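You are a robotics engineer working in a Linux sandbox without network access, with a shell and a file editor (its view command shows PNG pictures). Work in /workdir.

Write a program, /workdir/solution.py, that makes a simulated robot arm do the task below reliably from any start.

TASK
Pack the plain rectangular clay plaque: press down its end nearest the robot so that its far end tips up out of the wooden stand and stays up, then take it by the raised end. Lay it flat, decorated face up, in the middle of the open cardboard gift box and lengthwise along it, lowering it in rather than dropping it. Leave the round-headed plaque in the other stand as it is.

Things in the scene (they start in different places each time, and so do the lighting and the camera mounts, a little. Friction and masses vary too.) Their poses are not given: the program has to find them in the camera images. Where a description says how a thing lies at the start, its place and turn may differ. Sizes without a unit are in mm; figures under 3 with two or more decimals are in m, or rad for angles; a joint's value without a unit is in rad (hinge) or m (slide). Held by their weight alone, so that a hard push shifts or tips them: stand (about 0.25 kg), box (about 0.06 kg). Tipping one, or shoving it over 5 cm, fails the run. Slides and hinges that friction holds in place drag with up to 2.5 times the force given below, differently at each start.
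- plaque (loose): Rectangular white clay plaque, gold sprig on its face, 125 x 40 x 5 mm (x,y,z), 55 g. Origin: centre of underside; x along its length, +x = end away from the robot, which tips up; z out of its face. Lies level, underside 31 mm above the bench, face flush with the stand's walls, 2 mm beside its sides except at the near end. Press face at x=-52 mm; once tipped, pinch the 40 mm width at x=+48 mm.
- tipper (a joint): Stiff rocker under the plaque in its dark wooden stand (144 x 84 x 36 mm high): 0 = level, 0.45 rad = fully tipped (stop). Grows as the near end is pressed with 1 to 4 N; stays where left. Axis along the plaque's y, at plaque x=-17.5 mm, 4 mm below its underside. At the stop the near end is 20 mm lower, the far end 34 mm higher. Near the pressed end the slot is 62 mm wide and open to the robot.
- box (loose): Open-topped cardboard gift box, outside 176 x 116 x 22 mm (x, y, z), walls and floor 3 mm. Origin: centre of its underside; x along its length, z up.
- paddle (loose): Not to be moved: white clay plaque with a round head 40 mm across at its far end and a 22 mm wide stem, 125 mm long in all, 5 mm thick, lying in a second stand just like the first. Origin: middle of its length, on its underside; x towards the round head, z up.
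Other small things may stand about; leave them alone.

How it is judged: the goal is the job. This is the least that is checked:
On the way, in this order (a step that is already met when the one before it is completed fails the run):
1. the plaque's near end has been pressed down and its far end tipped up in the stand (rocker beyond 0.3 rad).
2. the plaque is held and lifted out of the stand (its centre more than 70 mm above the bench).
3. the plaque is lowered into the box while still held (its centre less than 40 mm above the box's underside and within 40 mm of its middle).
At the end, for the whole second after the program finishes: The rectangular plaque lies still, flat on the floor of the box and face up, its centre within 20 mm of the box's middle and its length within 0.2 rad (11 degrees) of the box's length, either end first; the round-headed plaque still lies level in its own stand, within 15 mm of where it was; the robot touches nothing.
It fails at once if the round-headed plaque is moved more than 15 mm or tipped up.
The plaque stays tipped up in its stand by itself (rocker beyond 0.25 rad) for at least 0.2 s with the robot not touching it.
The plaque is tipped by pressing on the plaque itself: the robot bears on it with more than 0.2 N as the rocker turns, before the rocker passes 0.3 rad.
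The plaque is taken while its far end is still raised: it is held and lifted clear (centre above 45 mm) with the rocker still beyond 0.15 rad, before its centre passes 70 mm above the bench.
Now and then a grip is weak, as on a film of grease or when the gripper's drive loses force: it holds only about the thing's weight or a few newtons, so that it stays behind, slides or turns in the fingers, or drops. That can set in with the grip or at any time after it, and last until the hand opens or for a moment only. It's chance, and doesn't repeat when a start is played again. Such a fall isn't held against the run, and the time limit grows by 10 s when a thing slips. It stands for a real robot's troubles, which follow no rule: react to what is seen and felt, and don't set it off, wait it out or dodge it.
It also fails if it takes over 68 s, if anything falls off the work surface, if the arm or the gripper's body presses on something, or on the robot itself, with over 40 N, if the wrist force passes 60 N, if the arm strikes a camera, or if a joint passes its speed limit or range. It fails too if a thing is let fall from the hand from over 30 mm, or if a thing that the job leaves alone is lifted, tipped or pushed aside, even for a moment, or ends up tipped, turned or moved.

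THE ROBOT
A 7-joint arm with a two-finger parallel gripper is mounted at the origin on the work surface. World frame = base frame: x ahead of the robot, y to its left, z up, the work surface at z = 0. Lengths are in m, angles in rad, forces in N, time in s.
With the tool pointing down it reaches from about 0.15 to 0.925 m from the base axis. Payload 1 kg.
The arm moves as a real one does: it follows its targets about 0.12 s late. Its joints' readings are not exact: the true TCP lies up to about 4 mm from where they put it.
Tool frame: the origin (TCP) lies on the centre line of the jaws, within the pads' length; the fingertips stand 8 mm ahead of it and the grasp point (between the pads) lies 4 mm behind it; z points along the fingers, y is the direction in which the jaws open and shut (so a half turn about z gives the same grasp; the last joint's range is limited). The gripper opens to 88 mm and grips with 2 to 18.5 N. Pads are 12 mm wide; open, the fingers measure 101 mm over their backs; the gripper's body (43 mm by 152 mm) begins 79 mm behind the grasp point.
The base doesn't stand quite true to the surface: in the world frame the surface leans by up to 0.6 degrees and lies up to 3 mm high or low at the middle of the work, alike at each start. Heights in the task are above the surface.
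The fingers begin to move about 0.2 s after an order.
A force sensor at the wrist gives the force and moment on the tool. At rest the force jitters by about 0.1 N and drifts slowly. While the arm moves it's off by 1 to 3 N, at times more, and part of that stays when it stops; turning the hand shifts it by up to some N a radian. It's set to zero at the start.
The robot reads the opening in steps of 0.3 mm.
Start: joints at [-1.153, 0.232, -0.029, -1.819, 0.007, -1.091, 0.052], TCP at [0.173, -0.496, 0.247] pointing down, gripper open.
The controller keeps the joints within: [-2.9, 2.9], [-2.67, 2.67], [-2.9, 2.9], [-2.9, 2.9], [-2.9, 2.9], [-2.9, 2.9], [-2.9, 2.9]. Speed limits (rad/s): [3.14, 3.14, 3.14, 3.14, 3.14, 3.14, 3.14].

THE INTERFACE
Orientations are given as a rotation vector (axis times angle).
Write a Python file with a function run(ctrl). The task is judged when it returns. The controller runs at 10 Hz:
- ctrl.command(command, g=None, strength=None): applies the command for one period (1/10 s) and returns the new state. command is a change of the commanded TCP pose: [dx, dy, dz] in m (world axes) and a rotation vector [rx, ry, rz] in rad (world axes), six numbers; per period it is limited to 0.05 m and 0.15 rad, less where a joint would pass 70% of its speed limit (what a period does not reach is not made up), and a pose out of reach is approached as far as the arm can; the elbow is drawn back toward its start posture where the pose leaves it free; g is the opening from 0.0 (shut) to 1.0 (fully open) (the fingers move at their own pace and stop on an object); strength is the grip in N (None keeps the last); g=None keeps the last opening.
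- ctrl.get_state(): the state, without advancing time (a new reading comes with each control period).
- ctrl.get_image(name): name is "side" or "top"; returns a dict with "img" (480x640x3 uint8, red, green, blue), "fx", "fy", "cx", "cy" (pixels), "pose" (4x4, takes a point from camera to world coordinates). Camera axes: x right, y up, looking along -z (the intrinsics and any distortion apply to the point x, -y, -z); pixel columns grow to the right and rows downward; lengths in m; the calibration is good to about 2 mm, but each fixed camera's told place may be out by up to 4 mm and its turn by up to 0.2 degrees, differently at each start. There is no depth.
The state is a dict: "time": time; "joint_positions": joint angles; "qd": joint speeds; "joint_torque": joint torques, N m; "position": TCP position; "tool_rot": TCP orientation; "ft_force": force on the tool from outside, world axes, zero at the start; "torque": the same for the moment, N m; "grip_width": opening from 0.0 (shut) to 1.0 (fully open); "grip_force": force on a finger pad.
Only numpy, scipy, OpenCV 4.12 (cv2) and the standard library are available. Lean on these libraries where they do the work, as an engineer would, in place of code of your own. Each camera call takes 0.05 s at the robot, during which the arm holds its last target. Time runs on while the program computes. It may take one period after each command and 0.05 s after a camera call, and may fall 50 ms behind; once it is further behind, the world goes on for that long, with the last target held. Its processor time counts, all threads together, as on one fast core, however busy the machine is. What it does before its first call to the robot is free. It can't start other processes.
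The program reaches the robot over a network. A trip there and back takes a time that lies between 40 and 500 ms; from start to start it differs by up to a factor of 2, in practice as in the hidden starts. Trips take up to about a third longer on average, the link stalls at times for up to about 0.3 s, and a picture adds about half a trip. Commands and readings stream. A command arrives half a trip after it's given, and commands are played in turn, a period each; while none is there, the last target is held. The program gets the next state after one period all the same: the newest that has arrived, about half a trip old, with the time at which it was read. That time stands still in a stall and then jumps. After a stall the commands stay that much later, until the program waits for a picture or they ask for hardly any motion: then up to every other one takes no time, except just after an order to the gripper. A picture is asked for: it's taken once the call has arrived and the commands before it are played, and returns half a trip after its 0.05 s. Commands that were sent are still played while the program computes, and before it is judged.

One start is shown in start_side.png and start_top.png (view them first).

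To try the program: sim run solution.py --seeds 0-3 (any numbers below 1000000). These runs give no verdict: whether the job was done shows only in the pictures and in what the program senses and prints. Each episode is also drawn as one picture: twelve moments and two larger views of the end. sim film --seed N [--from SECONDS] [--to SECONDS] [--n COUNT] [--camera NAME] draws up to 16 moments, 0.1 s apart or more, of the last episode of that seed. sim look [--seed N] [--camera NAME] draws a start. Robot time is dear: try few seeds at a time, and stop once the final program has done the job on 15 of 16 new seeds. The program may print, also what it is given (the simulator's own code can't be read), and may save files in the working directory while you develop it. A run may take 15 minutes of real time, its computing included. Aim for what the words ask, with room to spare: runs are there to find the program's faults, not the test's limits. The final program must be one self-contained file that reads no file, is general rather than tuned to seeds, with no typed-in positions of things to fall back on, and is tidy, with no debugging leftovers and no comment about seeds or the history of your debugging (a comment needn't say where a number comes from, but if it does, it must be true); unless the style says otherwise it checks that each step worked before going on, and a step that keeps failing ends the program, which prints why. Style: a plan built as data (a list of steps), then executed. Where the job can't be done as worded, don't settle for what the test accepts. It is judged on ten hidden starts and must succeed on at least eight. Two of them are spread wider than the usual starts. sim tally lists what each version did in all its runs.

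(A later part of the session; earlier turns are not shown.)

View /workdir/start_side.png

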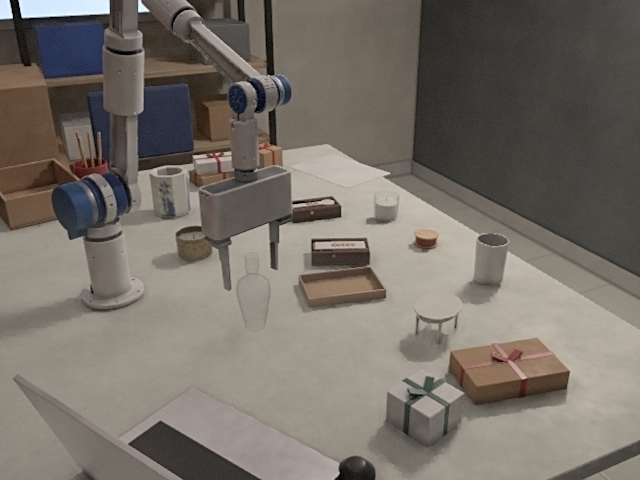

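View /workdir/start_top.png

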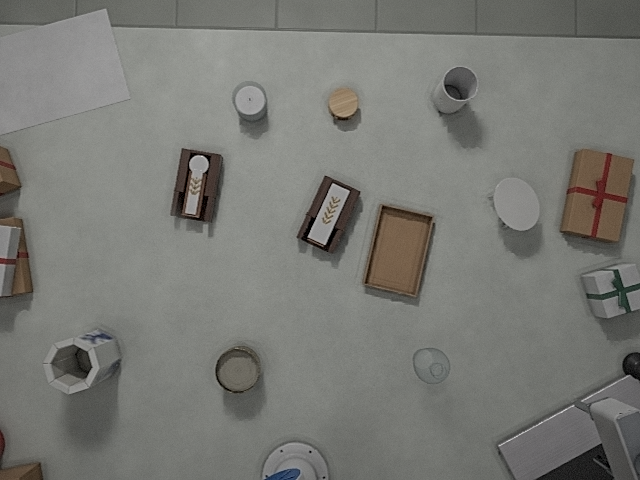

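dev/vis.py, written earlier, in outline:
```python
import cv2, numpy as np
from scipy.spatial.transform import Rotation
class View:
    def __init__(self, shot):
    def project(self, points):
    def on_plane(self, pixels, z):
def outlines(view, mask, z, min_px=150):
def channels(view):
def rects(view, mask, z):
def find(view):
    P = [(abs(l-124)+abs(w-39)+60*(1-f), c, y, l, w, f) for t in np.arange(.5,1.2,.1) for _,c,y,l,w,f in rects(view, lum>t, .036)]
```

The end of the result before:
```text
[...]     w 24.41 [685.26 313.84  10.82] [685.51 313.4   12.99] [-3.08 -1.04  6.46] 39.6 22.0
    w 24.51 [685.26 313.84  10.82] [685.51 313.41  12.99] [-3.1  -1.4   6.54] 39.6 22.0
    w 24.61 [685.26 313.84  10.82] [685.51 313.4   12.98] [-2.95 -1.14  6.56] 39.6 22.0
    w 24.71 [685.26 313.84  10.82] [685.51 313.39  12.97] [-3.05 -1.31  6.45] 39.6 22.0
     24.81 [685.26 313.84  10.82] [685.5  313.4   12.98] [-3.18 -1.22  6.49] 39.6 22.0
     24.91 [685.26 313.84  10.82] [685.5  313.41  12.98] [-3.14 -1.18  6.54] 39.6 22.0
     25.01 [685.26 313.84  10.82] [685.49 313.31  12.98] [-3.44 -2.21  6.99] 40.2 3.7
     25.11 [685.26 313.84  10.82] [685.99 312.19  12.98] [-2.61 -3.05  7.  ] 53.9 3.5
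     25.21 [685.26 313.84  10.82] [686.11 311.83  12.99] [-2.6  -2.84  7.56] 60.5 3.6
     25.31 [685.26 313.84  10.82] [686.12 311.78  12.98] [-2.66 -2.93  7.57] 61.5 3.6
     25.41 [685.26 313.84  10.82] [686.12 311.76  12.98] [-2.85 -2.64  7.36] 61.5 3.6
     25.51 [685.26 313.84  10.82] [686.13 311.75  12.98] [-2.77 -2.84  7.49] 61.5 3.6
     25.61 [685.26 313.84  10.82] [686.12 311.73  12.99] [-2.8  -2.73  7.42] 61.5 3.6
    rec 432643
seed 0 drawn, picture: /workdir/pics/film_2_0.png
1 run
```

```bash
cd /workdir; cat > dev/show.py <<'E'
import sys;sys.path.insert(0,'dev')
from vis import *
import pickle
ims,log=pickle.load(open(sys.argv[1],'rb'))
T=[]
for n,d,s in ims:
    v=View(d);u=v.project(np.array(s['position'])-[.04,0,.02]).astype(int)
    im=cv2.getRectSubPix(np.ascontiguousarray(d['img']),(130,110),tuple(map(float,u)))
    im=cv2.resize(im,None,fx=3,fy=3,interpolation=cv2.INTER_CUBIC);cv2.putText(im,'%d %s %.1f'%(len(T),n,s['time']),(3,15),0,.5,(255,255,0));T.append(im)
if len(sys.argv)>2: T=T[int(sys.argv[2]):int(sys.argv[3])]
while len(T)%4:T.append(T[0]*0)
cv2.imwrite('m.png',np.vstack([np.hstack(T[i:i+4]) for i in range(0,len(T),4)])[:,:,::-1])
E
python3 dev/show.py dev/rec/exp_432643.pkl 2 16
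```

View /workdir/m.png

View /workdir/pics/film_2_0.png

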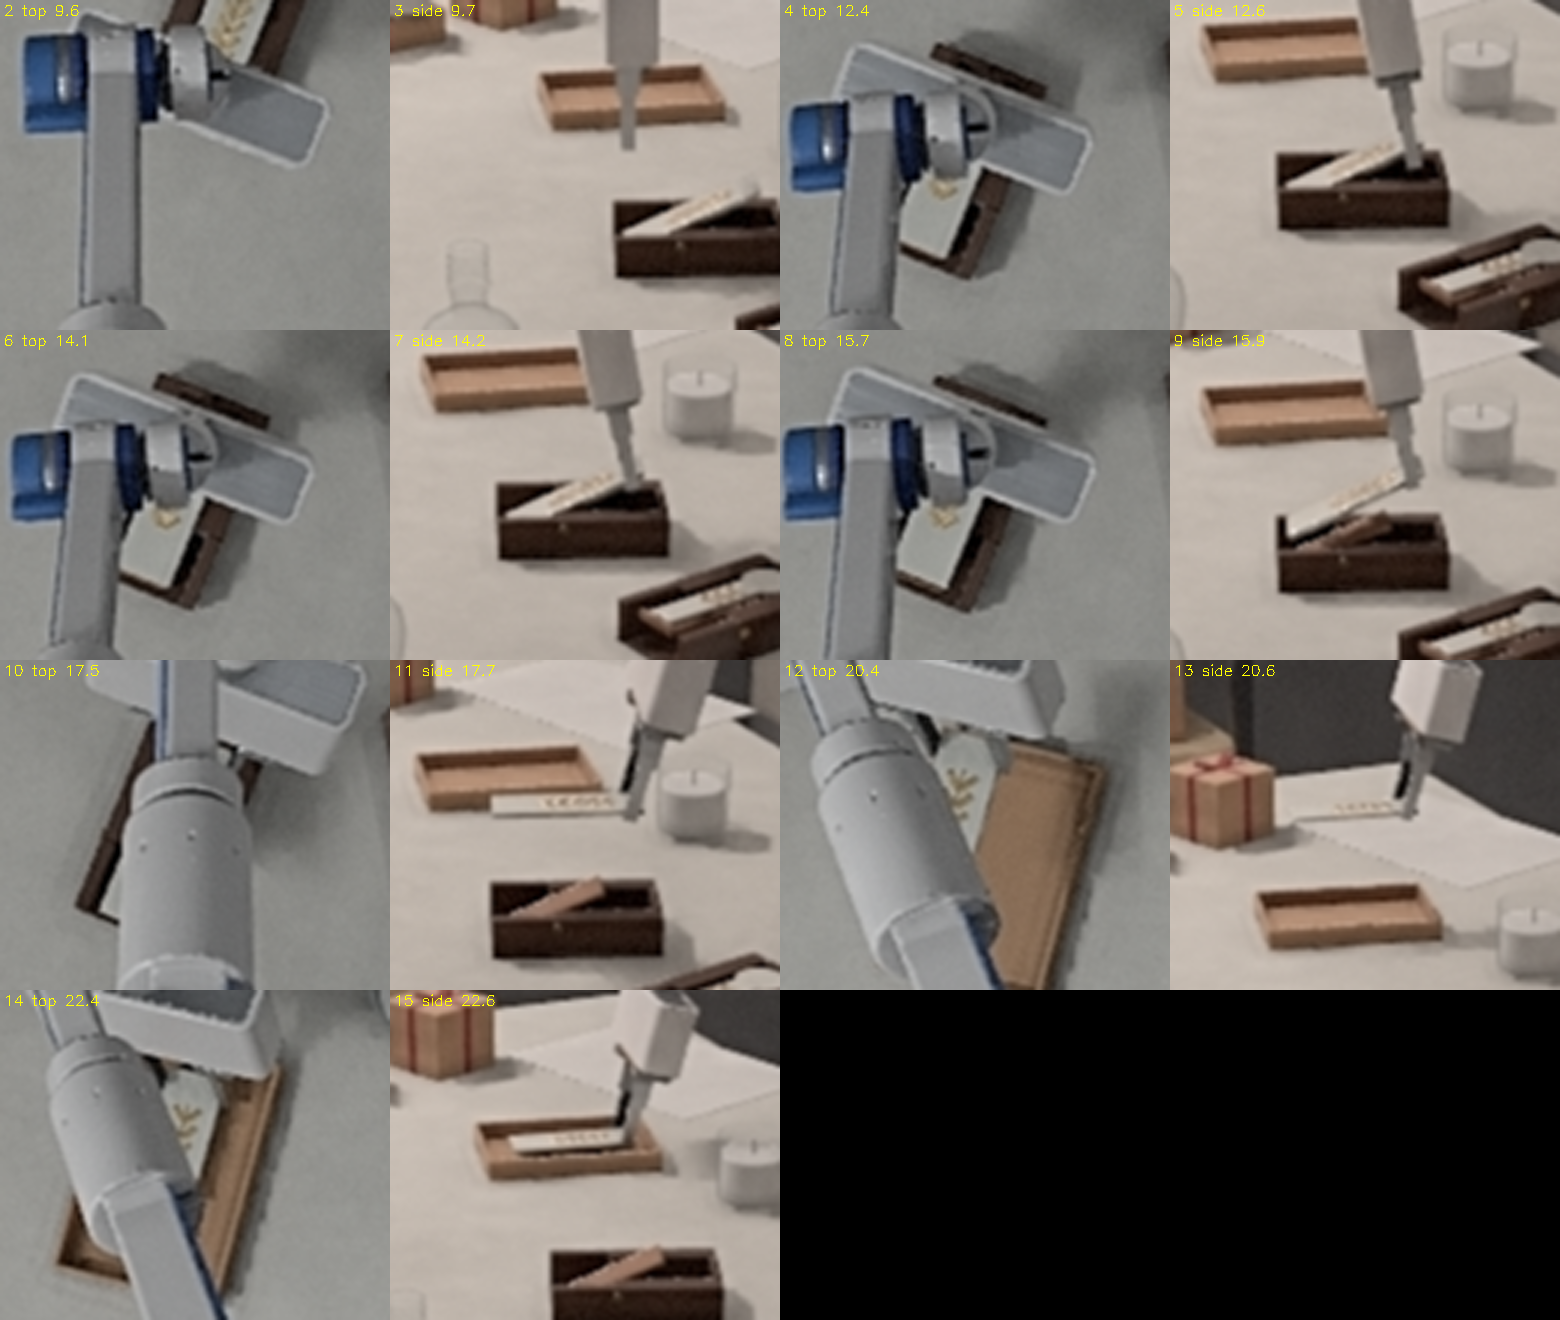

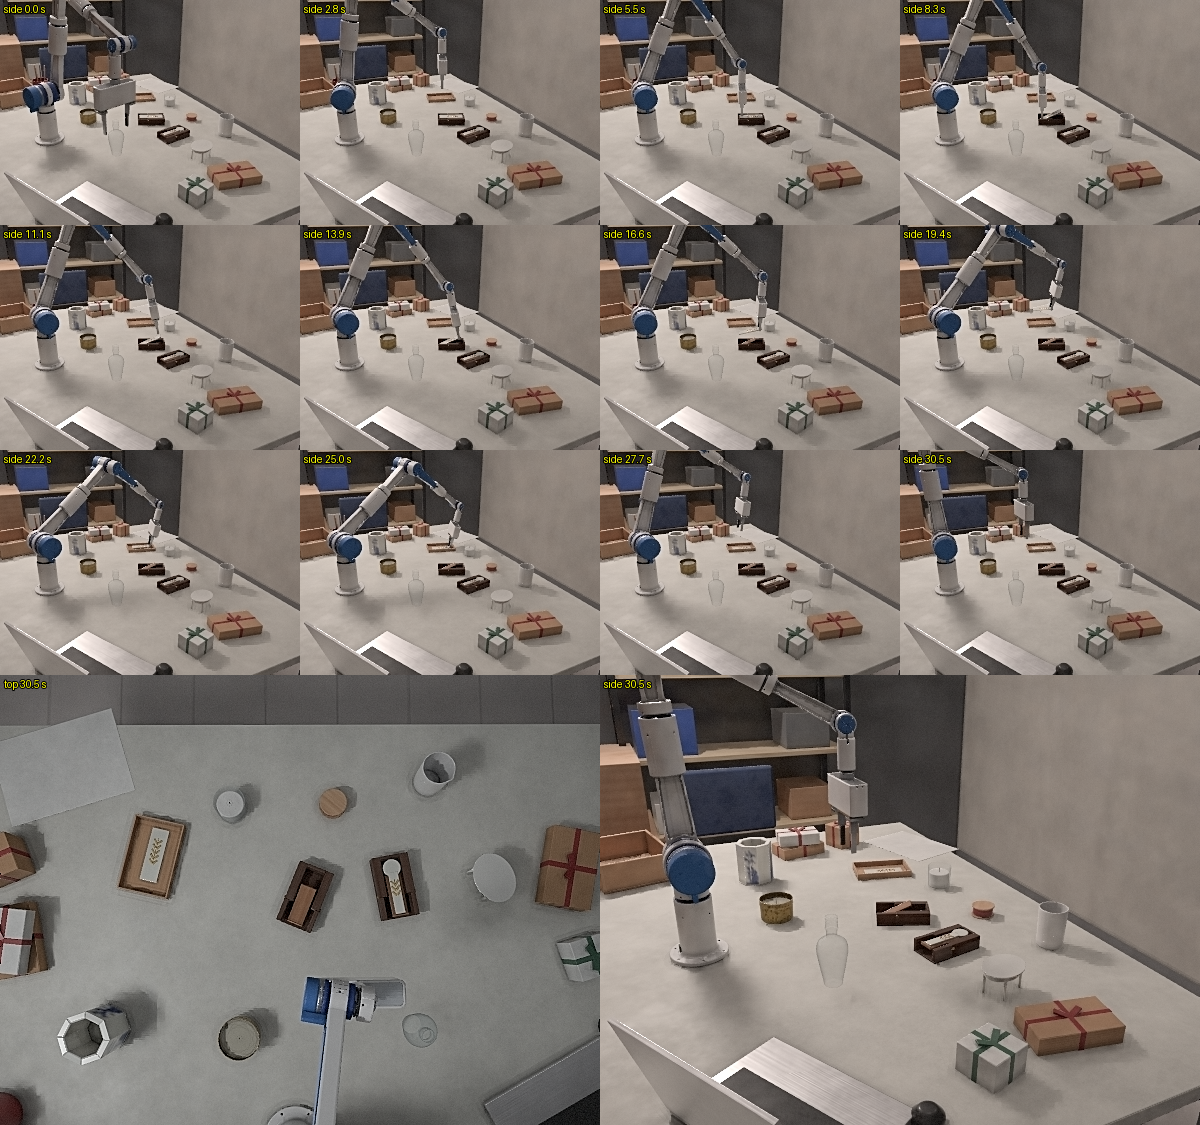

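```bash
cd /workdir; cat > solution.py <<'E'
"""Tip the rectangular plaque up in its stand, take it by the raised end and lay it in the gift box.

The job is the list PLAN at the end of this file. Each step checks its own result and names the
step to resume from if it fails. Lengths are in m, angles in rad, forces in N.
"""
from collections import Counter
from typing import Callable, NamedTuple

import cv2
import numpy as np
from scipy.optimize import linprog
from scipy.spatial.transform import Rotation, Slerp

# The things
PLAQUE = np.array([0.125, 0.040, 0.005])
STAND = np.array([0.144, 0.084, 0.036])
BOX = np.array([0.176, 0.116, 0.022])
BOX_WALL = 0.003
PIVOT = np.array([-0.0175, 0.0, -0.0065])  # rocker axis, from the plaque's centre
ROCKER_STOP = 0.45
PRESS_X = -0.052
PINCH_X = 0.048

# The hand
PERIOD = 0.1
TIP_AHEAD = 0.008  # of the TCP
PAD_WIDTH = 0.012
FINGER_THICKNESS = 0.0065
FULL_OPENING = 0.088
FIRM, EASY, LOOSE = 18.5, 4.0, 2.0

# The motions
TRAVEL_HEIGHT = 0.22
PINCH_OPENING = 0.066
PINCH_DEPTH = 0.005  # fingertips beyond the plaque's mid-plane
PINCH_TILT = 0.22  # shares the rocker's angle between taking and laying, so the wrist stays bent
TRIAL_LIFT = 0.03
FEEL_SPEED = 0.007
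UP = np.array([0.0, 0.0, 1.0])


class StepFailed(Exception):
    """A step did not get its result; the message says what was found."""


def require(condition, problem):
    if not condition:
        raise StepFailed(problem)


def axis_angle(angle):
    """The angle of a line whose two ends are alike, within a quarter turn of zero."""
    return (angle + np.pi / 2) % np.pi - np.pi / 2


class Frame(NamedTuple):
    """A pose. Positive pitch raises the +x end."""
    origin: np.ndarray
    yaw: float
    pitch: float = 0.0
    roll: float = 0.0

    @property
    def rot(self):
        return Rotation.from_euler("ZYX", [self.yaw, -self.pitch, self.roll])

    def at(self, points):
        return self.origin + self.rot.apply(points)

    def local(self, points):
        return self.rot.inv().apply(points - self.origin)

    def moved(self, shift):
        return self._replace(origin=self.origin + shift)

    def swung(self, hinge, pitch):
        """The same body turned to a new pitch about one of its own points."""
        turned = self._replace(pitch=pitch)
        return turned.moved(self.at(hinge) - turned.at(hinge))


def grid(xs, ys, zs=0.0):
    return np.stack(np.meshgrid(xs, ys, zs), axis=-1).reshape(-1, 3)


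# ---------------------------------------------------------------- seeing

class Outline(NamedTuple):
    """A blob in the top picture and the rectangle around it."""
    contour: np.ndarray
    frame: Frame
    length: float
    width: float
    fill: float

    def misfit(self, size):
        return abs(self.length - size[0]) + abs(self.width - size[1]) + 0.08 * (1 - self.fill)


class View:
    """A picture, with colours relative to its median colour, and its camera."""

    def __init__(self, shot):
        image = cv2.GaussianBlur(shot["img"].astype(np.float32), (0, 0), 0.7)
        self.colour = image / np.median(image[::4, ::4], axis=(0, 1))
        self.light = self.colour.mean(axis=2)
        self.warmth = (self.colour[..., 0] - self.colour[..., 2]) / (self.light + 0.15)
        lens = np.array([[shot["fx"], 0, shot["cx"]], [0, shot["fy"], shot["cy"]], [0, 0, 1]])
        self.matrix = lens @ np.diag([1, -1, -1]) @ np.linalg.inv(shot["pose"])[:3]

    def project(self, points):
        return cv2.perspectiveTransform(points.reshape(-1, 1, 3), self.matrix)[:, 0]

    def on_plane(self, pixels, z):
        """World x, y of pixels that show the level plane at height z."""
        to_image = self.matrix @ np.array([[1, 0, 0], [0, 1, 0], [0, 0, z], [0, 0, 1]])
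        pixels = np.asarray(pixels, float).reshape(-1, 1, 2)
        return cv2.perspectiveTransform(pixels, np.linalg.inv(to_image))[:, 0]

    def region(self, points):
        """Mask of the pixels covered by the convex hull of world points."""
        hull = cv2.convexHull(np.round(self.project(points) * 16).astype(np.int32))
        return cv2.fillConvexPoly(np.zeros(self.light.shape, np.uint8), hull, 1, shift=4)

    def outline(self, contour, z):
        points = self.on_plane(contour, z).astype(np.float32)
        centre, (a, b), degrees = cv2.minAreaRect(points)
        frame = Frame(np.array([*centre, z]), axis_angle(np.radians(degrees + 90 * (b > a))))
        return Outline(contour, frame, max(a, b), min(a, b), cv2.contourArea(points) / (a * b))

    def outlines(self, channel, levels, z):
        """The blobs of a channel at each of several threshold levels."""
        for level in levels:
            mask = (channel > level).astype(np.uint8)
            for contour in cv2.findContours(mask, cv2.RETR_LIST, cv2.CHAIN_APPROX_SIMPLE)[0]:
                if 500 < cv2.contourArea(contour) < 10000:
                    yield self.outline(contour, z)


def plaque_corners(plaque, far_x=PLAQUE[0] / 2):
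    x, y, z = PLAQUE / 2
    return plaque.at(grid([-x, far_x], [-y, y], [-z, z]))


def find_plaques(top):
    """Centre frames of the level plaques: the rectangular one, then the round-headed one if seen."""
    blobs = [blob for blob in top.outlines(top.light, np.arange(0.5, 1.25, 0.05), STAND[2])
             if abs(blob.length - PLAQUE[0]) < 0.01 and abs(blob.width - PLAQUE[1]) < 0.006]
    found = []
    for least, most in ((0.86, 1.01), (0.55, 0.8)):
        alike = [blob for blob in blobs if least < blob.fill < most]
        if not alike:
            break
        best = min(alike, key=lambda blob: blob.misfit(PLAQUE)).frame
        same = [blob.frame for blob in alike if np.linalg.norm(blob.frame.origin - best.origin) < 0.005]
        centre = np.median([frame.origin for frame in same], axis=0) - UP * PLAQUE[2] / 2
        found.append(Frame(centre, np.median([frame.yaw for frame in same])))
    return found


def find_box(top):
    """Frame of the open box's underside, or None. A ribbon makes a box too patchy to count."""
    def misfit(blob):
        inside = cv2.drawContours(np.zeros(top.light.shape, np.uint8), [blob.contour], 0, 1, -1) > 0
        redness = (top.colour[inside, 0] - top.colour[inside, 1]) / (top.light[inside] + 0.15)
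        return blob.misfit(BOX) + 0.2 * np.mean(redness > np.median(redness) + 0.2)

    blobs = [blob for blob in top.outlines(top.warmth, np.arange(0.1, 0.36, 0.03), 0.8 * BOX[2])
             if blob.misfit(BOX) < 0.035 and misfit(blob) < 0.035]
    if not blobs:
        return None
    rim = min(blobs, key=misfit).frame
    return rim.moved(-UP * rim.origin[2])


def find_moved_plaque(top, first_top, old_place):
    """Outline of the plaque wherever it now lies: it is brighter than what was there before."""
    before = first_top.colour[..., 0].copy()
    vacated = cv2.dilate(first_top.region(plaque_corners(old_place)), np.ones((5, 5), np.uint8))
    before[vacated > 0] = 0.7
    gain = cv2.GaussianBlur(top.colour[..., 0] - before, (0, 0), 0.8)
    gain = cv2.morphologyEx(gain, cv2.MORPH_OPEN, np.ones((3, 3), np.uint8))
    blobs = top.outlines(gain, np.geomspace(0.03, 0.6, 12), STAND[2] / 2)
    best = min(blobs, key=lambda blob: blob.misfit(PLAQUE), default=None)
    return best if best is not None and best.misfit(PLAQUE) < 0.05 else None


def shows_sprig(top, plaque):
    """Whether the plaque's middle is more golden than its ends."""
    def warmth(x0, x1):
        return top.warmth[top.region(plaque.at(grid([x0, x1], [-0.008, 0.008]))) > 0].mean()

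    return warmth(-0.02, 0.02) - (warmth(-0.052, -0.042) + warmth(0.042, 0.052)) / 2 > 0.04


def pitch_scores(side, backgrounds, plaque, hinge, pitches, far_x):
    """How well the plaque, swung about hinge to each pitch, explains what is new in the side view."""
    change = np.min([np.abs(side.colour - old.colour).max(axis=2) for old in backgrounds], axis=0)
    change = np.clip((change - 0.02) / 0.1, 0, 1)
    slack, reach = 3, 85  # pixels: calibration error allowed for, and half the window searched
    centre = tuple(np.round(side.project(plaque.at(hinge))[0]))
    window = cv2.getRectSubPix(change, (2 * (reach + slack) + 1,) * 2, centre)
    scores = []
    for pitch in pitches:
        body = side.region(plaque_corners(plaque.swung(hinge, pitch), far_x))
        body = cv2.getRectSubPix(body, (2 * reach + 1,) * 2, centre)
        rim = cv2.dilate(body, np.ones((7, 7), np.uint8)) - body
        template = (body / max(body.sum(), 1) - rim / max(rim.sum(), 1)).astype(np.float32)
        scores.append(cv2.matchTemplate(window, template, cv2.TM_CCORR).max())
    return np.array(scores)


# ---------------------------------------------------------------- moving

class Arm:
    """Moves the hand, given as a Frame at the fingertips whose z runs up the fingers."""
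    TOOL = Rotation.from_euler("x", np.pi)

    def __init__(self, ctrl):
        self.ctrl = ctrl
        self.state = ctrl.get_state()
        self.target = self.measured

    @property
    def measured(self):
        tool = Rotation.from_rotvec(self.state["tool_rot"])
        yaw, nod, roll = (tool * self.TOOL).as_euler("ZYX")
        return Frame(self.state["position"] + tool.apply(UP * TIP_AHEAD), yaw, -nod, roll)

    @property
    def force(self):
        return np.asarray(self.state["ft_force"])

    @property
    def opening(self):
        return self.state["grip_width"] * FULL_OPENING

    def look(self, camera):
        return View(self.ctrl.get_image(camera))

    def tick(self, hand=None, **gripper):
        """Spend one period going to hand. Returns whether a new reading arrived."""
        hand = hand or self.target
        shift = hand.at(UP * TIP_AHEAD) - self.target.at(UP * TIP_AHEAD)
        turn = (hand.rot * self.target.rot.inv()).as_rotvec()
        last_time = self.state["time"]
        self.state = self.ctrl.command(np.concatenate([shift, turn]), **gripper)
        self.target = hand
        return self.state["time"] > last_time

    def wait(self, readings):
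        """Hold still for a number of new readings and return their mean force."""
        forces = []
        while len(forces) < readings:
            if self.tick():
                forces.append(self.force)
        return np.mean(forces, axis=0)

    def move(self, hand, speed=0.22, until=lambda: False):
        """Go smoothly along a straight line. Returns False if `until` cut the move short."""
        start = self.target
        distance = np.linalg.norm(hand.origin - start.origin)
        angle = (hand.rot * start.rot.inv()).magnitude()
        duration = max(distance / speed, angle / 0.6, 3 * np.sqrt(distance), PERIOD)
        share = np.linspace(0, 1, int(np.ceil(duration / PERIOD)) + 1)[1:]
        share = share ** 2 * (3 - 2 * share)
        turns = Slerp([0, 1], Rotation.concatenate([start.rot, hand.rot]))(share)
        for part, (yaw, nod, roll) in zip(share, turns.as_euler("ZYX")):
            self.tick(Frame(start.origin + part * (hand.origin - start.origin), yaw, -nod, roll))
            if until():
                return False
        return True

    def settle(self):
        """Wait for the arm to arrive, and make up any motion that the controller cut off."""
        for _ in range(15):
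            self.wait(1)
            arrived = np.linalg.norm(self.measured.origin - self.target.origin) < 0.002
            if arrived and np.abs(self.state["qd"]).max() < 0.03:
                return
        goal, self.target = self.target, self.measured
        require(np.linalg.norm(goal.origin - self.target.origin) < 0.03, "the arm did not reach its goal")
        self.move(goal)
        self.wait(4)

    def rise(self, height, **options):
        return self.move(self.target.moved(UP * max(height - self.target.origin[2], 0)), **options)

    def travel(self, hand):
        """Go to hand by way of a height that clears everything on the bench."""
        far = np.linalg.norm((hand.origin - self.target.origin)[:2]) > 0.15
        height = TRAVEL_HEIGHT if far else 0.09
        self.rise(height)
        self.move(hand.moved(UP * max(height - hand.origin[2], 0)))
        self.move(hand)

    def creep(self, distance):
        """Descend slowly, yielding the upward force at each new reading. Waits when readings stall."""
        rest = self.wait(3)[2]
        for _ in range(int(np.ceil(distance / (FEEL_SPEED * PERIOD)))):
            if not self.tick(self.target.moved(-UP * FEEL_SPEED * PERIOD)):
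                self.wait(1)
            yield self.force[2] - rest

    def touch_down(self, distance, force=1.5):
        """Descend until something is felt, then take the load off it. Returns whether it was."""
        for felt in self.creep(distance):
            if felt > force:
                self.move(self.target.moved(UP * (self.measured.origin[2] + 0.0005 - self.target.origin[2])))
                return True
        return False

    def grip(self, opening, strength=FIRM, wait=True):
        self.tick(g=opening / FULL_OPENING, strength=strength)
        if wait:
            self.wait(4)
            for _ in range(10):
                before = self.opening
                self.wait(1)
                if abs(self.opening - before) < 0.001:
                    return


# ---------------------------------------------------------------- the job

class Job:
    """The steps, and what they have learnt about the scene."""

    def __init__(self, ctrl):
        self.arm = Arm(ctrl)
        self.home = self.arm.target  # out of the top camera's way
        self.first_top = None
        self.backgrounds = []  # side views without the plaque in the air
        self.box = None
        self.stands = []  # centre frames of the plaques at the start, the rectangular one first
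        self.bias = np.zeros(3)  # the arm's coordinates of a point less the top camera's
        self.plaque = None  # its centre frame when last at rest, in the arm's coordinates
        self.pinch_x = PINCH_X
        self.skew = 0.0  # pitch of the held plaque less that of the hand
        self.laid = False  # whether the hand set the plaque down where it now is

    # -- helpers

    def lost_plaque(self):
        return abs(self.arm.opening - PLAQUE[1]) > 0.006

    def require_held(self):
        require(not self.lost_plaque(), "the plaque slipped out of the fingers")

    @property
    def overhang(self):
        """How far the plaque would hang below the pinch if it turned in the fingers."""
        return PLAQUE[0] / 2 + abs(self.pinch_x)

    def held_pitch(self, lowest, highest):
        """The held plaque's pitch as the side camera sees it; the expected one unless clearly otherwise."""
        hand = self.arm.target
        expected = hand.pitch + self.skew
        hinge = np.array([self.pinch_x, 0, 0])
        plaque = Frame(np.zeros(3), hand.yaw, expected)
        plaque = plaque.moved(hand.at(UP * PINCH_DEPTH) - plaque.at(hinge))
        pitches = np.append(expected, np.arange(lowest, highest, 0.06))
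        scores = pitch_scores(self.arm.look("side"), self.backgrounds, plaque, hinge, pitches,
                              self.pinch_x - PAD_WIDTH)
        print("DBG pitch", round(expected, 2), round(scores[0], 2), round(pitches[scores.argmax()], 2), round(scores.max(), 2))
        return pitches[scores.argmax()] if scores.max() > 1.25 * scores[0] + 0.05 else expected

    def relief(self, points):
        """Height of the bench, box or stand under points, in the top camera's coordinates."""
        x, y, _ = np.abs(self.box.local(points)).T
        beyond = np.maximum(x - BOX[0] / 2, y - BOX[1] / 2)
        height = np.select([beyond < -BOX_WALL, beyond < 0], [BOX_WALL, BOX[2]], 0.0)
        for stand in self.stands:
            x, y, _ = stand.local(points).T
            inside = (np.abs(x) < STAND[0] / 2) & (np.abs(y) < STAND[1] / 2)
            height[inside] = STAND[2]
            if stand is self.stands[0]:
                bed = self.tipped(stand).at([[-PLAQUE[0] / 2, 0, -PLAQUE[2] / 2], [0.018, 0, -PLAQUE[2] / 2]])
                slot = inside & (np.abs(y) < PLAQUE[1] / 2 + 0.004) & (x < PLAQUE[0] / 2 + 0.002)
                height[slot] = np.interp(x[slot], stand.local(bed)[:, 0], bed[:, 2], right=0.0)
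        return height

    @staticmethod
    def tipped(plaque):
        return plaque.swung(PIVOT, ROCKER_STOP)

    def resting_pose(self, top, blob):
        """The pose in which a plaque with this outline lies lowest on what is under it."""
        flat = blob.frame
        under = grid(np.linspace(-0.5, 0.5, 60) * (blob.length - 0.005), np.linspace(-0.016, 0.016, 17))
        for _ in range(2):
            planes = np.column_stack([np.ones(len(under)), under[:, :2]])
            z, along, across = linprog([1, 0, 0], -planes, -self.relief(flat.at(under)),
                                       bounds=[(0, None), (-1, 1), (-0.6, 0.6)]).x
            flat = top.outline(blob.contour, z + PLAQUE[2]).frame
        return Frame(flat.origin - UP * PLAQUE[2] / 2, flat.yaw, np.arctan(along), np.arctan(across))

    def finger_room(self, plaque, x):
        """Free space, up to 12 mm, beside the plaque for fingers pinching it at x."""
        for gap in np.arange(0.0, 0.0121, 0.002):
            ys = np.linspace(PLAQUE[1] / 2 + 0.002, PLAQUE[1] / 2 + gap + FINGER_THICKNESS, 10)
            points = plaque.at(grid(x + np.linspace(-0.01, 0.01, 11), np.append(ys, -ys)))
            if np.any(self.relief(points) > points[:, 2] + 0.002):
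                break
        return gap

    def view_from_home(self):
        """Open the hand, withdraw, and return the plaque's pose and whether its face is up."""
        self.arm.travel(self.home)
        self.arm.settle()
        top = self.arm.look("top")
        self.box = find_box(top) or self.box
        blob = find_moved_plaque(top, self.first_top, self.stands[0])
        require(blob is not None, "the plaque is nowhere to be seen")
        plaque = self.resting_pose(top, blob)
        print("DBG seen", plaque, blob[2:], self.box)
        return plaque, shows_sprig(top, plaque)

    # -- steps

    def survey(self):
        self.first_top = self.arm.look("top")
        self.backgrounds = [self.arm.look("side")]
        self.stands = find_plaques(self.first_top)
        self.box = find_box(self.first_top)
        require(self.stands, "no rectangular plaque is to be seen")
        require(self.box is not None, "no open box is to be seen")

    def tip(self):
        """Press the near end to the rocker's stop. What is felt also ties the arm to the camera."""
        arm, level = self.arm, self.stands[0]
        arm.grip(0.0, wait=False)
        arm.travel(Frame(level.at([PRESS_X, 0, PLAQUE[2] / 2 + 0.012]), level.yaw))
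        arm.settle()
        heights, forces = [], []
        for felt in arm.creep(0.042):
            if felt < 0.5:
                heights, forces = [], []
                continue
            heights.append(arm.measured.origin[2])
            forces.append(felt)
            if felt > 15 or (heights[0] - heights[-1] > 0.006 and felt > np.median(forces) + 3):
                break
        else:
            raise StepFailed("the rocker's stop was not felt")
        arm.rise(STAND[2] + 0.05)
        arm.settle()

        # The finger's far edge ends on the sloping face, so the stroke tells where along it that was.
        tipped = self.tipped(level)
        face = tipped.at(UP * PLAQUE[2] / 2)
        edge = PRESS_X + PAD_WIDTH / 2 - level.local(face)[0]
        stop_height = face[2] + edge * np.tan(ROCKER_STOP)
        extra_stroke = (heights[0] - heights[-1]) - (STAND[2] - stop_height)
        ahead = np.clip(extra_stroke / np.tan(ROCKER_STOP), -0.006, 0.006)
        higher = heights[-1] - stop_height + ahead * np.tan(ROCKER_STOP)
        self.bias = level.rot.apply([ahead, 0, higher])
        self.plaque = tipped.moved(self.bias)
        print("DBG tip", np.round([extra_stroke, ahead, higher], 4), np.round([np.median(forces), forces[-1]], 1))

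        side = arm.look("side")
        pitches = np.arange(0.15, 0.65, 0.05)
        scores = pitch_scores(side, self.backgrounds[:1], level, PIVOT, pitches, PLAQUE[0] / 2)
        print("DBG tipped", np.round(scores, 2))
        self.backgrounds.append(side)
        require(heights[0] - heights[-1] > 0.007 or pitches[scores.argmax()] > 0.35,
                "the plaque did not tip up")

    def pinch(self):
        arm, plaque = self.arm, self.plaque
        face_down = abs(plaque.pitch) > np.pi / 2
        upper = Frame(plaque.at([self.pinch_x, 0, 0]), plaque.yaw, axis_angle(plaque.pitch), plaque.roll)
        hand = Frame(upper.at(-UP * PINCH_DEPTH), plaque.yaw, np.clip(upper.pitch, -PINCH_TILT, PINCH_TILT))
        arm.grip(PINCH_OPENING, wait=False)
        if hand.origin[2] > STAND[2] + 0.012:
            arm.travel(hand.moved(UP * 0.025))
            arm.move(hand)
        else:
            arm.travel(hand.moved(UP * 0.014))
            arm.settle()
            arm.touch_down(0.018 if hand.origin[2] < 0.01 else 0.014)
        arm.settle()
        before = arm.wait(2)
        arm.grip(0.0, LOOSE if face_down else FIRM)
        require(not self.lost_plaque(), f"the fingers closed to {arm.opening * 1000:.0f} mm")
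        self.skew = plaque.pitch - hand.pitch
        self.laid = False

        # Give way sideways if the pinch has pushed the plaque against a wall.
        across = hand.rot.apply([0, 1, 0])
        push = (arm.wait(2) - before) @ across
        print("DBG pinch", round(push, 2), arm.opening, arm.state["grip_force"])
        if abs(push) > 0.8:
            arm.move(arm.target.moved(across * np.sign(push) * 0.002))

    def lift(self):
        """Lift a little and see that all of the plaque comes along; if not, set it back."""
        arm, start = self.arm, self.arm.target
        if self.pinch_x < 0.03 or abs(self.plaque.pitch) > np.pi / 2:
            return
        arm.move(start.moved(UP * TRIAL_LIFT), until=self.lost_plaque)
        arm.wait(2)
        if not self.lost_plaque():
            sag = self.held_pitch(self.plaque.pitch - 0.1, self.plaque.pitch + 0.6) - self.plaque.pitch
            if sag < 0.17 and arm.state["grip_force"] > FIRM / 2:
                return
            arm.move(start, speed=0.03)
            arm.settle()
        raise StepFailed("the grip was too weak to lift the plaque")

    def carry(self):
        """Take the plaque over the box, high enough to clear the stands even if it swings down."""
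        arm = self.arm
        height = self.overhang + STAND[2] + 0.01
        face_down = abs(self.plaque.pitch) > np.pi / 2
        tilt = arm.target.pitch if face_down else np.clip(-self.skew, -0.3, 0.3)
        raised = Frame(np.append(arm.target.origin[:2], height), arm.target.yaw, tilt)
        arm.move(raised, until=self.lost_plaque)
        self.require_held()
        if face_down:
            arm.grip(0.0, FIRM)
            self.skew = np.pi / 2 - tilt
        over_box = self.box.at([self.pinch_x / 4, 0, height]) + self.bias
        arm.move(Frame(over_box, self.box.yaw, tilt), until=self.lost_plaque)
        self.require_held()

    def lay(self):
        """Lower the plaque until the box's floor is felt."""
        arm, floor = self.arm, self.box.moved(self.bias + UP * BOX_WALL)
        self.require_held()
        arm.rise(self.overhang + BOX[2] + 0.015)
        arm.settle()
        tilt, pitch = arm.target.pitch, 0.0
        if self.pinch_x > 0.03:
            pitch = self.held_pitch(-0.1, 2.4)
        if pitch > 1.3:
            self.skew = pitch - tilt
            arm.move(arm.target._replace(pitch=-0.75))
            arm.settle()
            pitch = self.held_pitch(0.3, 2.0)
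        self.require_held()
        if pitch > 0.25:
            self.roll_down(floor, min(pitch, 1.4))
            tilt = arm.target.pitch
        rest = arm.force[2]
        arrived = arm.move(Frame(floor.at([self.pinch_x, 0, 0.009]), floor.yaw, tilt), speed=0.1,
                           until=lambda: self.lost_plaque() or arm.force[2] - rest > 6)
        self.require_held()
        require(arrived, "the plaque met something on its way down")
        arm.settle()
        require(arm.touch_down(0.02), "the box's floor was not felt")
        self.require_held()
        self.laid = True

    def roll_down(self, floor, pitch):
        """Stand the free end of a plaque that has swung down on the floor, and turn it flat about that end."""
        arm, first_tilt = self.arm, self.arm.target.pitch

        def hand(angle):
            left = angle / pitch
            end_x = self.pinch_x - self.overhang + 0.02 * np.sin(angle) ** 2
            pinch = [end_x + self.overhang * np.cos(angle), 0, self.overhang * np.sin(angle)]
            frame = Frame(floor.at(pinch), floor.yaw, left * first_tilt - (1 - left) * PINCH_TILT)
            return frame.moved(-frame.rot.apply(UP * PINCH_DEPTH))

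        arm.move(hand(pitch).moved(UP * 0.03))
        arm.move(hand(pitch).moved(UP * 0.01))
        arm.settle()
        rest = arm.wait(2)[2]
        path = [hand(pitch).moved(UP * z) for z in np.arange(0.009, 0.0, -0.001)]
        path += [hand(angle) for angle in np.arange(pitch, 0.14, -0.03)]
        for frame in path:
            arm.tick(frame)
            if arm.force[2] - rest > 6:  # only a sound grip resists like this, so it can be eased
                arm.grip(0.0, EASY, wait=False)
                arm.wait(2)
            self.require_held()

    def let_go(self):
        """Open the hand, first lowering the plaque into the box if it is still held in the air."""
        self.arm.grip(PINCH_OPENING - 0.006)
        require(self.arm.opening > PLAQUE[1] + 0.006, "the hand did not open")

    def inspect(self):
        """See that the plaque is packed; if not, choose how to take it again."""
        plaque, face_up = self.view_from_home()
        off_centre = np.linalg.norm(self.box.local(plaque.origin)[:2])
        askew = abs(axis_angle(plaque.yaw - self.box.yaw))
        flat = plaque.origin[2] < BOX_WALL + PLAQUE[2]
        report = (f"the plaque lies face {'up' if face_up else 'down'}, {off_centre * 1000:.0f} mm "
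                  f"from the box's middle and {askew:.2f} rad askew")
        if self.laid and face_up and flat and off_centre < 0.014 and askew < 0.13:
            print(f"Packed: {report}.")
            return
        self.choose_pinch(plaque, face_up)
        raise StepFailed(report)

    def choose_pinch(self, plaque, face_up):
        """By the raised end in the stand, by an end to turn it over, else near its middle."""
        in_stand = self.tipped(self.stands[0])
        if not face_up:
            plaque, places = plaque._replace(pitch=plaque.pitch + np.pi, roll=-plaque.roll), [PINCH_X]
        elif np.linalg.norm(plaque.origin - in_stand.origin) < 0.015 and abs(plaque.yaw - in_stand.yaw) < 0.15:
            shift = in_stand.local(plaque.origin) * [1, 1, 0]
            plaque, places = in_stand._replace(origin=in_stand.at(shift), yaw=plaque.yaw), [PINCH_X]
        else:
            places = [0.0, 0.015, -0.015, 0.032, PINCH_X, -0.032, -PINCH_X]
        self.pinch_x = max(places, key=lambda x: self.finger_room(plaque, x))
        self.plaque = plaque.moved(self.bias)


class Step(NamedTuple):
    name: str
    action: Callable[[Job], None]
    on_failure: str  # the step to resume from
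    tries: int = 3


PLAN = [
    Step("survey", Job.survey, on_failure="survey"),
    Step("tip", Job.tip, on_failure="tip"),
    Step("pinch", Job.pinch, on_failure="let go"),
    Step("lift", Job.lift, on_failure="let go"),
    Step("carry", Job.carry, on_failure="let go"),
    Step("lay", Job.lay, on_failure="let go"),
    Step("let go", Job.let_go, on_failure="let go"),
    Step("inspect", Job.inspect, on_failure="pinch", tries=4),
]


def run(ctrl):
    job = Job(ctrl)
    names = [step.name for step in PLAN]
    failures = Counter()
    index = 0
    while index < len(PLAN):
        step = PLAN[index]
        try:
            print("DBG", step.name, round(job.arm.state["time"], 1))
            step.action(job)
            index += 1
        except StepFailed as problem:
            failures[step.name] += 1
            print(f"{job.arm.state['time']:.1f} s, step '{step.name}' failed: {problem}.")
            if failures[step.name] >= step.tries:
                print(f"Giving up: step '{step.name}' failed {step.tries} times.")
                return
            index = names.index(step.on_failure)
E
cat > dev/go.sh <<'E'
#!/bin/bash
# usage: go.sh tag seeds [inject file]
cd /workdir; (cat solution.py; echo "TAG='$1'"; cat dev/rec.py; [ -n "$3" ] && cat $3) > dev/run_$1.py; sim run dev/run_$1.py --seeds $2
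E
chmod +x dev/go.sh
cat > dev/t2.py <<'E'
import sys;sys.path.insert(0,'.')
from solution import *
import pickle,time
ims,log=pickle.load(open('dev/rec/exp_432643.pkl','rb'))
np.set_printoptions(precision=4,suppress=True,linewidth=200)
for i in [1,2,3,4,5,6,8,9,10,11,12,13]:
    d=dict(ims[0][1]);d['img']=cv2.imread(f'pics/look_{i}.png')[:,:,::-1];t=time.time();v=View(d)
    print([(f.origin,round(float(f.yaw),3)) for f in find_plaques(v)+[find_box(v)]],round(time.time()-t,2))
a=View(ims[0][1]);b=View(ims[-2][1]);o=find_moved_plaque(b,a,find_plaques(a)[0]);print(o[1:],shows_sprig(b,o.frame),find_box(b))
E
python3 dev/t2.py
```

```text
[(array([ 0.5383, -0.0221,  0.0335]), -0.387), (array([ 0.5609, -0.2236,  0.0335]), 0.096), (array([0.6374, 0.3263, 0.    ]), -0.251)] 0.08
[(array([ 0.5747, -0.2117,  0.0335]), 0.703), (array([ 0.493 , -0.0151,  0.0335]), 0.114), (array([0.4143, 0.2503, 0.    ]), 0.026)] 0.07
[(array([0.5958, 0.2537, 0.0335]), -0.346), (array([ 0.5266, -0.1893,  0.0335]), -0.134), (array([0.513 , 0.0282, 0.    ]), -0.196)] 0.06
[(array([ 0.4342, -0.2287,  0.0335]), -0.153), (array([ 0.5933, -0.0836,  0.0335]), -0.01), (array([0.5724, 0.2368, 0.    ]), -0.018)] 0.05
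[(array([0.6618, 0.204 , 0.0335]), -0.194), (array([ 0.5576, -0.228 ,  0.0335]), -0.136), (array([ 0.5456, -0.0835,  0.    ]), -0.03)] 0.06
[(array([ 0.4519, -0.0619,  0.0335]), -0.15), (array([0.5957, 0.2496, 0.0335]), -0.431), (array([ 0.5006, -0.3013,  0.    ]), -0.129)] 0.06
[(array([0.5468, 0.0928, 0.0335]), -0.063), (array([0.5529, 0.2555, 0.0335]), -0.339), (array([ 0.6553, -0.2602,  0.    ]), 0.153)] 0.06
[(array([ 0.5981, -0.1006,  0.0335]), -0.421), (array([ 0.4702, -0.2321,  0.0335]), 0.061), (array([0.4303, 0.3065, 0.    ]), -0.145)] 0.06
[(array([0.5148, 0.3143, 0.0335]), 0.532), (array([0.3783, 0.1094, 0.0335]), 0.063), (array([ 0.4539, -0.1209,  0.    ]), -0.16)] 0.07
[(array([ 0.5929, -0.0927,  0.0335]), -0.18), (array([ 0.641 , -0.25  ,  0.0335]), 0.295), (array([0.6228, 0.2379, 0.    ]), -0.197)] 0.06
[(array([ 0.4845, -0.0551,  0.0335]), -0.711), (array([ 0.5132, -0.2426,  0.0335]), 0.017), (array([0.5394, 0.1887, 0.    ]), -0.106)] 0.06
[(array([0.4735, 0.1237, 0.0335]), -0.279), (array([ 0.5983, -0.0213,  0.0335]), -0.054), (array([ 0.4249, -0.1351,  0.    ]), 0.008)] 0.06
(Frame(origin=array([0.6397, 0.325 , 0.018 ]), yaw=np.float64(-0.22982254627445897), pitch=0.0, roll=0.0), 0.12385114282369614, 0.03929963335394859, 0.9269695709507032) True Frame(origin=array([0.6386, 0.3286, 0.    ]), yaw=np.float64(-0.22672289308171578), pitch=0.0, roll=0.0)
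```

```bash
cd /workdir; python3 - <<'E'
s=open('solution.py').read()
s=s.replace('''def require(condition, problem):''','''class Dropped(StepFailed):
    """The plaque is no longer between the fingers."""


def require(condition, problem):''')
s=s.replace('''        require(not self.lost_plaque(), "the plaque slipped out of the fingers")''','''        if self.lost_plaque():
            raise Dropped("the plaque slipped out of the fingers")''')
s=s.replace('''    tries: int = 3
''','''    on_drop: str = "let go"
    tries: int = 3
''')
s=s.replace('''Job.carry, on_failure="let go"''','''Job.carry, on_failure="carry"''').replace('''Job.lay, on_failure="let go"''','''Job.lay, on_failure="lay"''')
s=s.replace("names.index(step.on_failure)","names.index(step.on_drop if isinstance(problem, Dropped) else step.on_failure)")
s=s.replace('''        """Open the hand, first lowering the plaque into the box if it is still held in the air."""
''','')
open('solution.py','w').write(s)
E
dev/go.sh a 1-4
```

```text
seed 1: ran (71.58 s, 0.37 s of it while the program computed)
  peaks (forces smoothed over 0.04 s; joint_speed as a share of its limit): {'wrist_N': 11.15, 'joint_speed': 0.29}
  printed:
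    DBG survey 0.0
    DBG tip 0.0
    DBG tip [ 0.002   0.0042 -0.0015] [3.1 6.7]
    DBG tipped [0.25 0.25 0.26 0.26 0.27 0.28 0.28 0.26 0.24 0.23]
    DBG pinch 12.8
    DBG pinch -0.2 0.03990558329550613 2.0965419709682465
    DBG lift 16.3
    17.0 s, step 'lift' failed: the grip was too weak to lift the plaque.
    DBG let go 17.0
    DBG inspect 17.8
    DBG seen Frame(origin=array([ 0.56134826, -0.20025219,  0.04603335]), yaw=np.float64(0.6162554096653086), pitch=np.float64(0.1429947227082891), roll=np.float64(0.03347293851095267)) (0.11615835875272751, 0.04236757755279541, 0.9238176651103817) Frame(origin=array([0.41437539, 0.26952899, 0.        ]), yaw=np.float64(0.019262602552650998), pitch=0.0, roll=0.0)
    24.4 s, step 'inspect' failed: the plaque lies face up, 492 mm from the box's middle and 0.60 rad askew.
    DBG pinch 24.4
    DBG pinch -0.6 0.03990558329550613 18.315804824414954
    DBG lift 31.0
    DBG pitch 0.45 0.33 0.53 0.34
    DBG carry 31.8
    DBG lay 35.0
    DBG pitch -0.0 0.29 0.08 0.53
    DBG let go 38.9
    DBG inspect 39.5
    DBG seen Frame(origin=array([0.40778613, 0.26972181, 0.0055    ]), yaw=np.float64(0.19731234016245303), pitch=np.float64(-0.0), roll=np.float64(-0.0)) (0.12385950237512589, 0.0397760309278965, 0.9335665591273108) Frame(origin=array([0.41467297, 0.27178797, 0.        ]), yaw=np.float64(0.04206280265574125), pitch=0.0, roll=0.0)
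    46.8 s, step 'inspect' failed: the plaque lies face up, 7 mm from the box's middle and 0.16 rad askew.
    DBG pinch 46.8
    DBG pinch 0.09 0.03924049024058102 18.501438372952066
    DBG lift 57.5
    DBG carry 57.5
    DBG lay 58.8
    DBG let go 62.2
    DBG inspect 62.8
    DBG seen Frame(origin=array([0.41307187, 0.27843907, 0.0055    ]), yaw=np.float64(0.05235185478704607), pitch=np.float64(-0.0), roll=np.float64(-0.0)) (0.1239967867732048, 0.03989361599087715, 0.9323619144655174) Frame(origin=array([0.41480371, 0.27183598, 0.        ]), yaw=np.float64(0.04206280681693064), pitch=0.0, roll=0.0)
    Packed: the plaque lies face up, 7 mm from the box's middle and 0.01 rad askew.
    rec 417540
seed 2: ran (32.56 s, 0.25 s of it while the program computed)
  peaks (forces smoothed over 0.04 s; joint_speed as a share of its limit): {'wrist_N': 10.18, 'joint_speed': 0.34}
  printed:
    DBG survey 0.0
    DBG tip 0.0
    DBG tip [-0.0007 -0.0015  0.0009] [3.  7.3]
    DBG tipped [0.29 0.26 0.24 0.22 0.21 0.22 0.24 0.25 0.25 0.25]
    DBG pinch 12.7
    DBG pinch -0.02 0.03957303676804358 18.500056564807892
    DBG lift 16.1
    DBG pitch 0.45 0.51 0.47 0.52
    DBG carry 16.9
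    DBG lay 19.4
    DBG pitch 0.0 0.29 0.08 0.29
    DBG let go 23.8
    DBG inspect 24.5
    DBG seen Frame(origin=array([0.51264989, 0.03176426, 0.0055    ]), yaw=np.float64(-0.13438111123458008), pitch=np.float64(-0.0), roll=np.float64(-0.0)) (0.12464599311351776, 0.03996239975094795, 0.9259470581331728) Frame(origin=array([0.51465958, 0.03274073, 0.        ]), yaw=np.float64(-0.14209815312530338), pitch=0.0, roll=0.0)
    Packed: the plaque lies face up, 2 mm from the box's middle and 0.01 rad askew.
    rec 427206
seed 3: ran (33.06 s, 0.28 s of it while the program computed)
  peaks (forces smoothed over 0.04 s; joint_speed as a share of its limit): {'wrist_N': 11.8, 'joint_speed': 0.35}
  printed:
    DBG survey 0.0
    DBG tip 0.0
    DBG tip [ 0.0025  0.0052 -0.0018] [2.4 7.9]
    DBG tipped [0.32 0.32 0.35 0.39 0.39 0.4  0.38 0.36 0.33 0.31]
    DBG pinch 11.5
    DBG pinch -0.09 0.03957303676804358 18.416425501636695
    DBG lift 15.0
    DBG pitch 0.45 0.3 0.47 0.31
    DBG carry 15.8
    DBG lay 19.2
    DBG pitch -0.0 0.61 0.02 0.63
    DBG let go 23.4
    DBG inspect 24.0
    DBG seen Frame(origin=array([0.54678935, 0.27109224, 0.0055    ]), yaw=np.float64(0.035199357989848856), pitch=np.float64(-0.0), roll=np.float64(-0.0)) (0.12255676835775375, 0.038569752126932144, 0.9795126897913842) Frame(origin=array([0.54533648, 0.27422929, 0.        ]), yaw=np.float64(0.039451514950269884), pitch=0.0, roll=0.0)
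    Packed: the plaque lies face up, 3 mm from the box's middle and 0.00 rad askew.
    rec 440465
seed 4: ran (33.4 s, 0.24 s of it while the program computed)
  peaks (forces smoothed over 0.04 s; joint_speed as a share of its limit): {'wrist_N': 10.71, 'joint_speed': 0.39}
  printed:
    DBG survey 0.0
    DBG tip 0.0
    DBG tip [0.0026 0.0054 0.001 ] [3.6 7.8]
    DBG tipped [0.31 0.26 0.22 0.21 0.21 0.21 0.19 0.18 0.17 0.15]
    DBG pinch 13.4
    DBG pinch 0.3 0.03957303676804358 18.351708749323734
    DBG lift 16.9
    DBG pitch 0.45 0.29 0.47 0.3
    DBG carry 17.7
    DBG lay 20.5
    DBG pitch -0.0 0.36 0.02 0.37
    DBG let go 24.9
    DBG inspect 25.5
    DBG seen Frame(origin=array([ 0.5460723 , -0.06561296,  0.0055    ]), yaw=np.float64(-0.03232145456974678), pitch=np.float64(-0.0), roll=np.float64(-0.0)) (0.12459415197372437, 0.04147908091545105, 0.9321599371793171) Frame(origin=array([ 0.55096376, -0.06327192,  0.        ]), yaw=np.float64(0.0026816133634524064), pitch=0.0, roll=0.0)
    Packed: the plaque lies face up, 5 mm from the box's middle and 0.04 rad askew.
    rec 418173
seed 1 drawn, picture: /workdir/pics/film_6_1.png
seed 2 drawn, picture: /workdir/pics/film_6_2.png
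seed 3 drawn, picture: /workdir/pics/film_6_3.png
seed 4 drawn, picture: /workdir/pics/film_6_4.png
4 run
```

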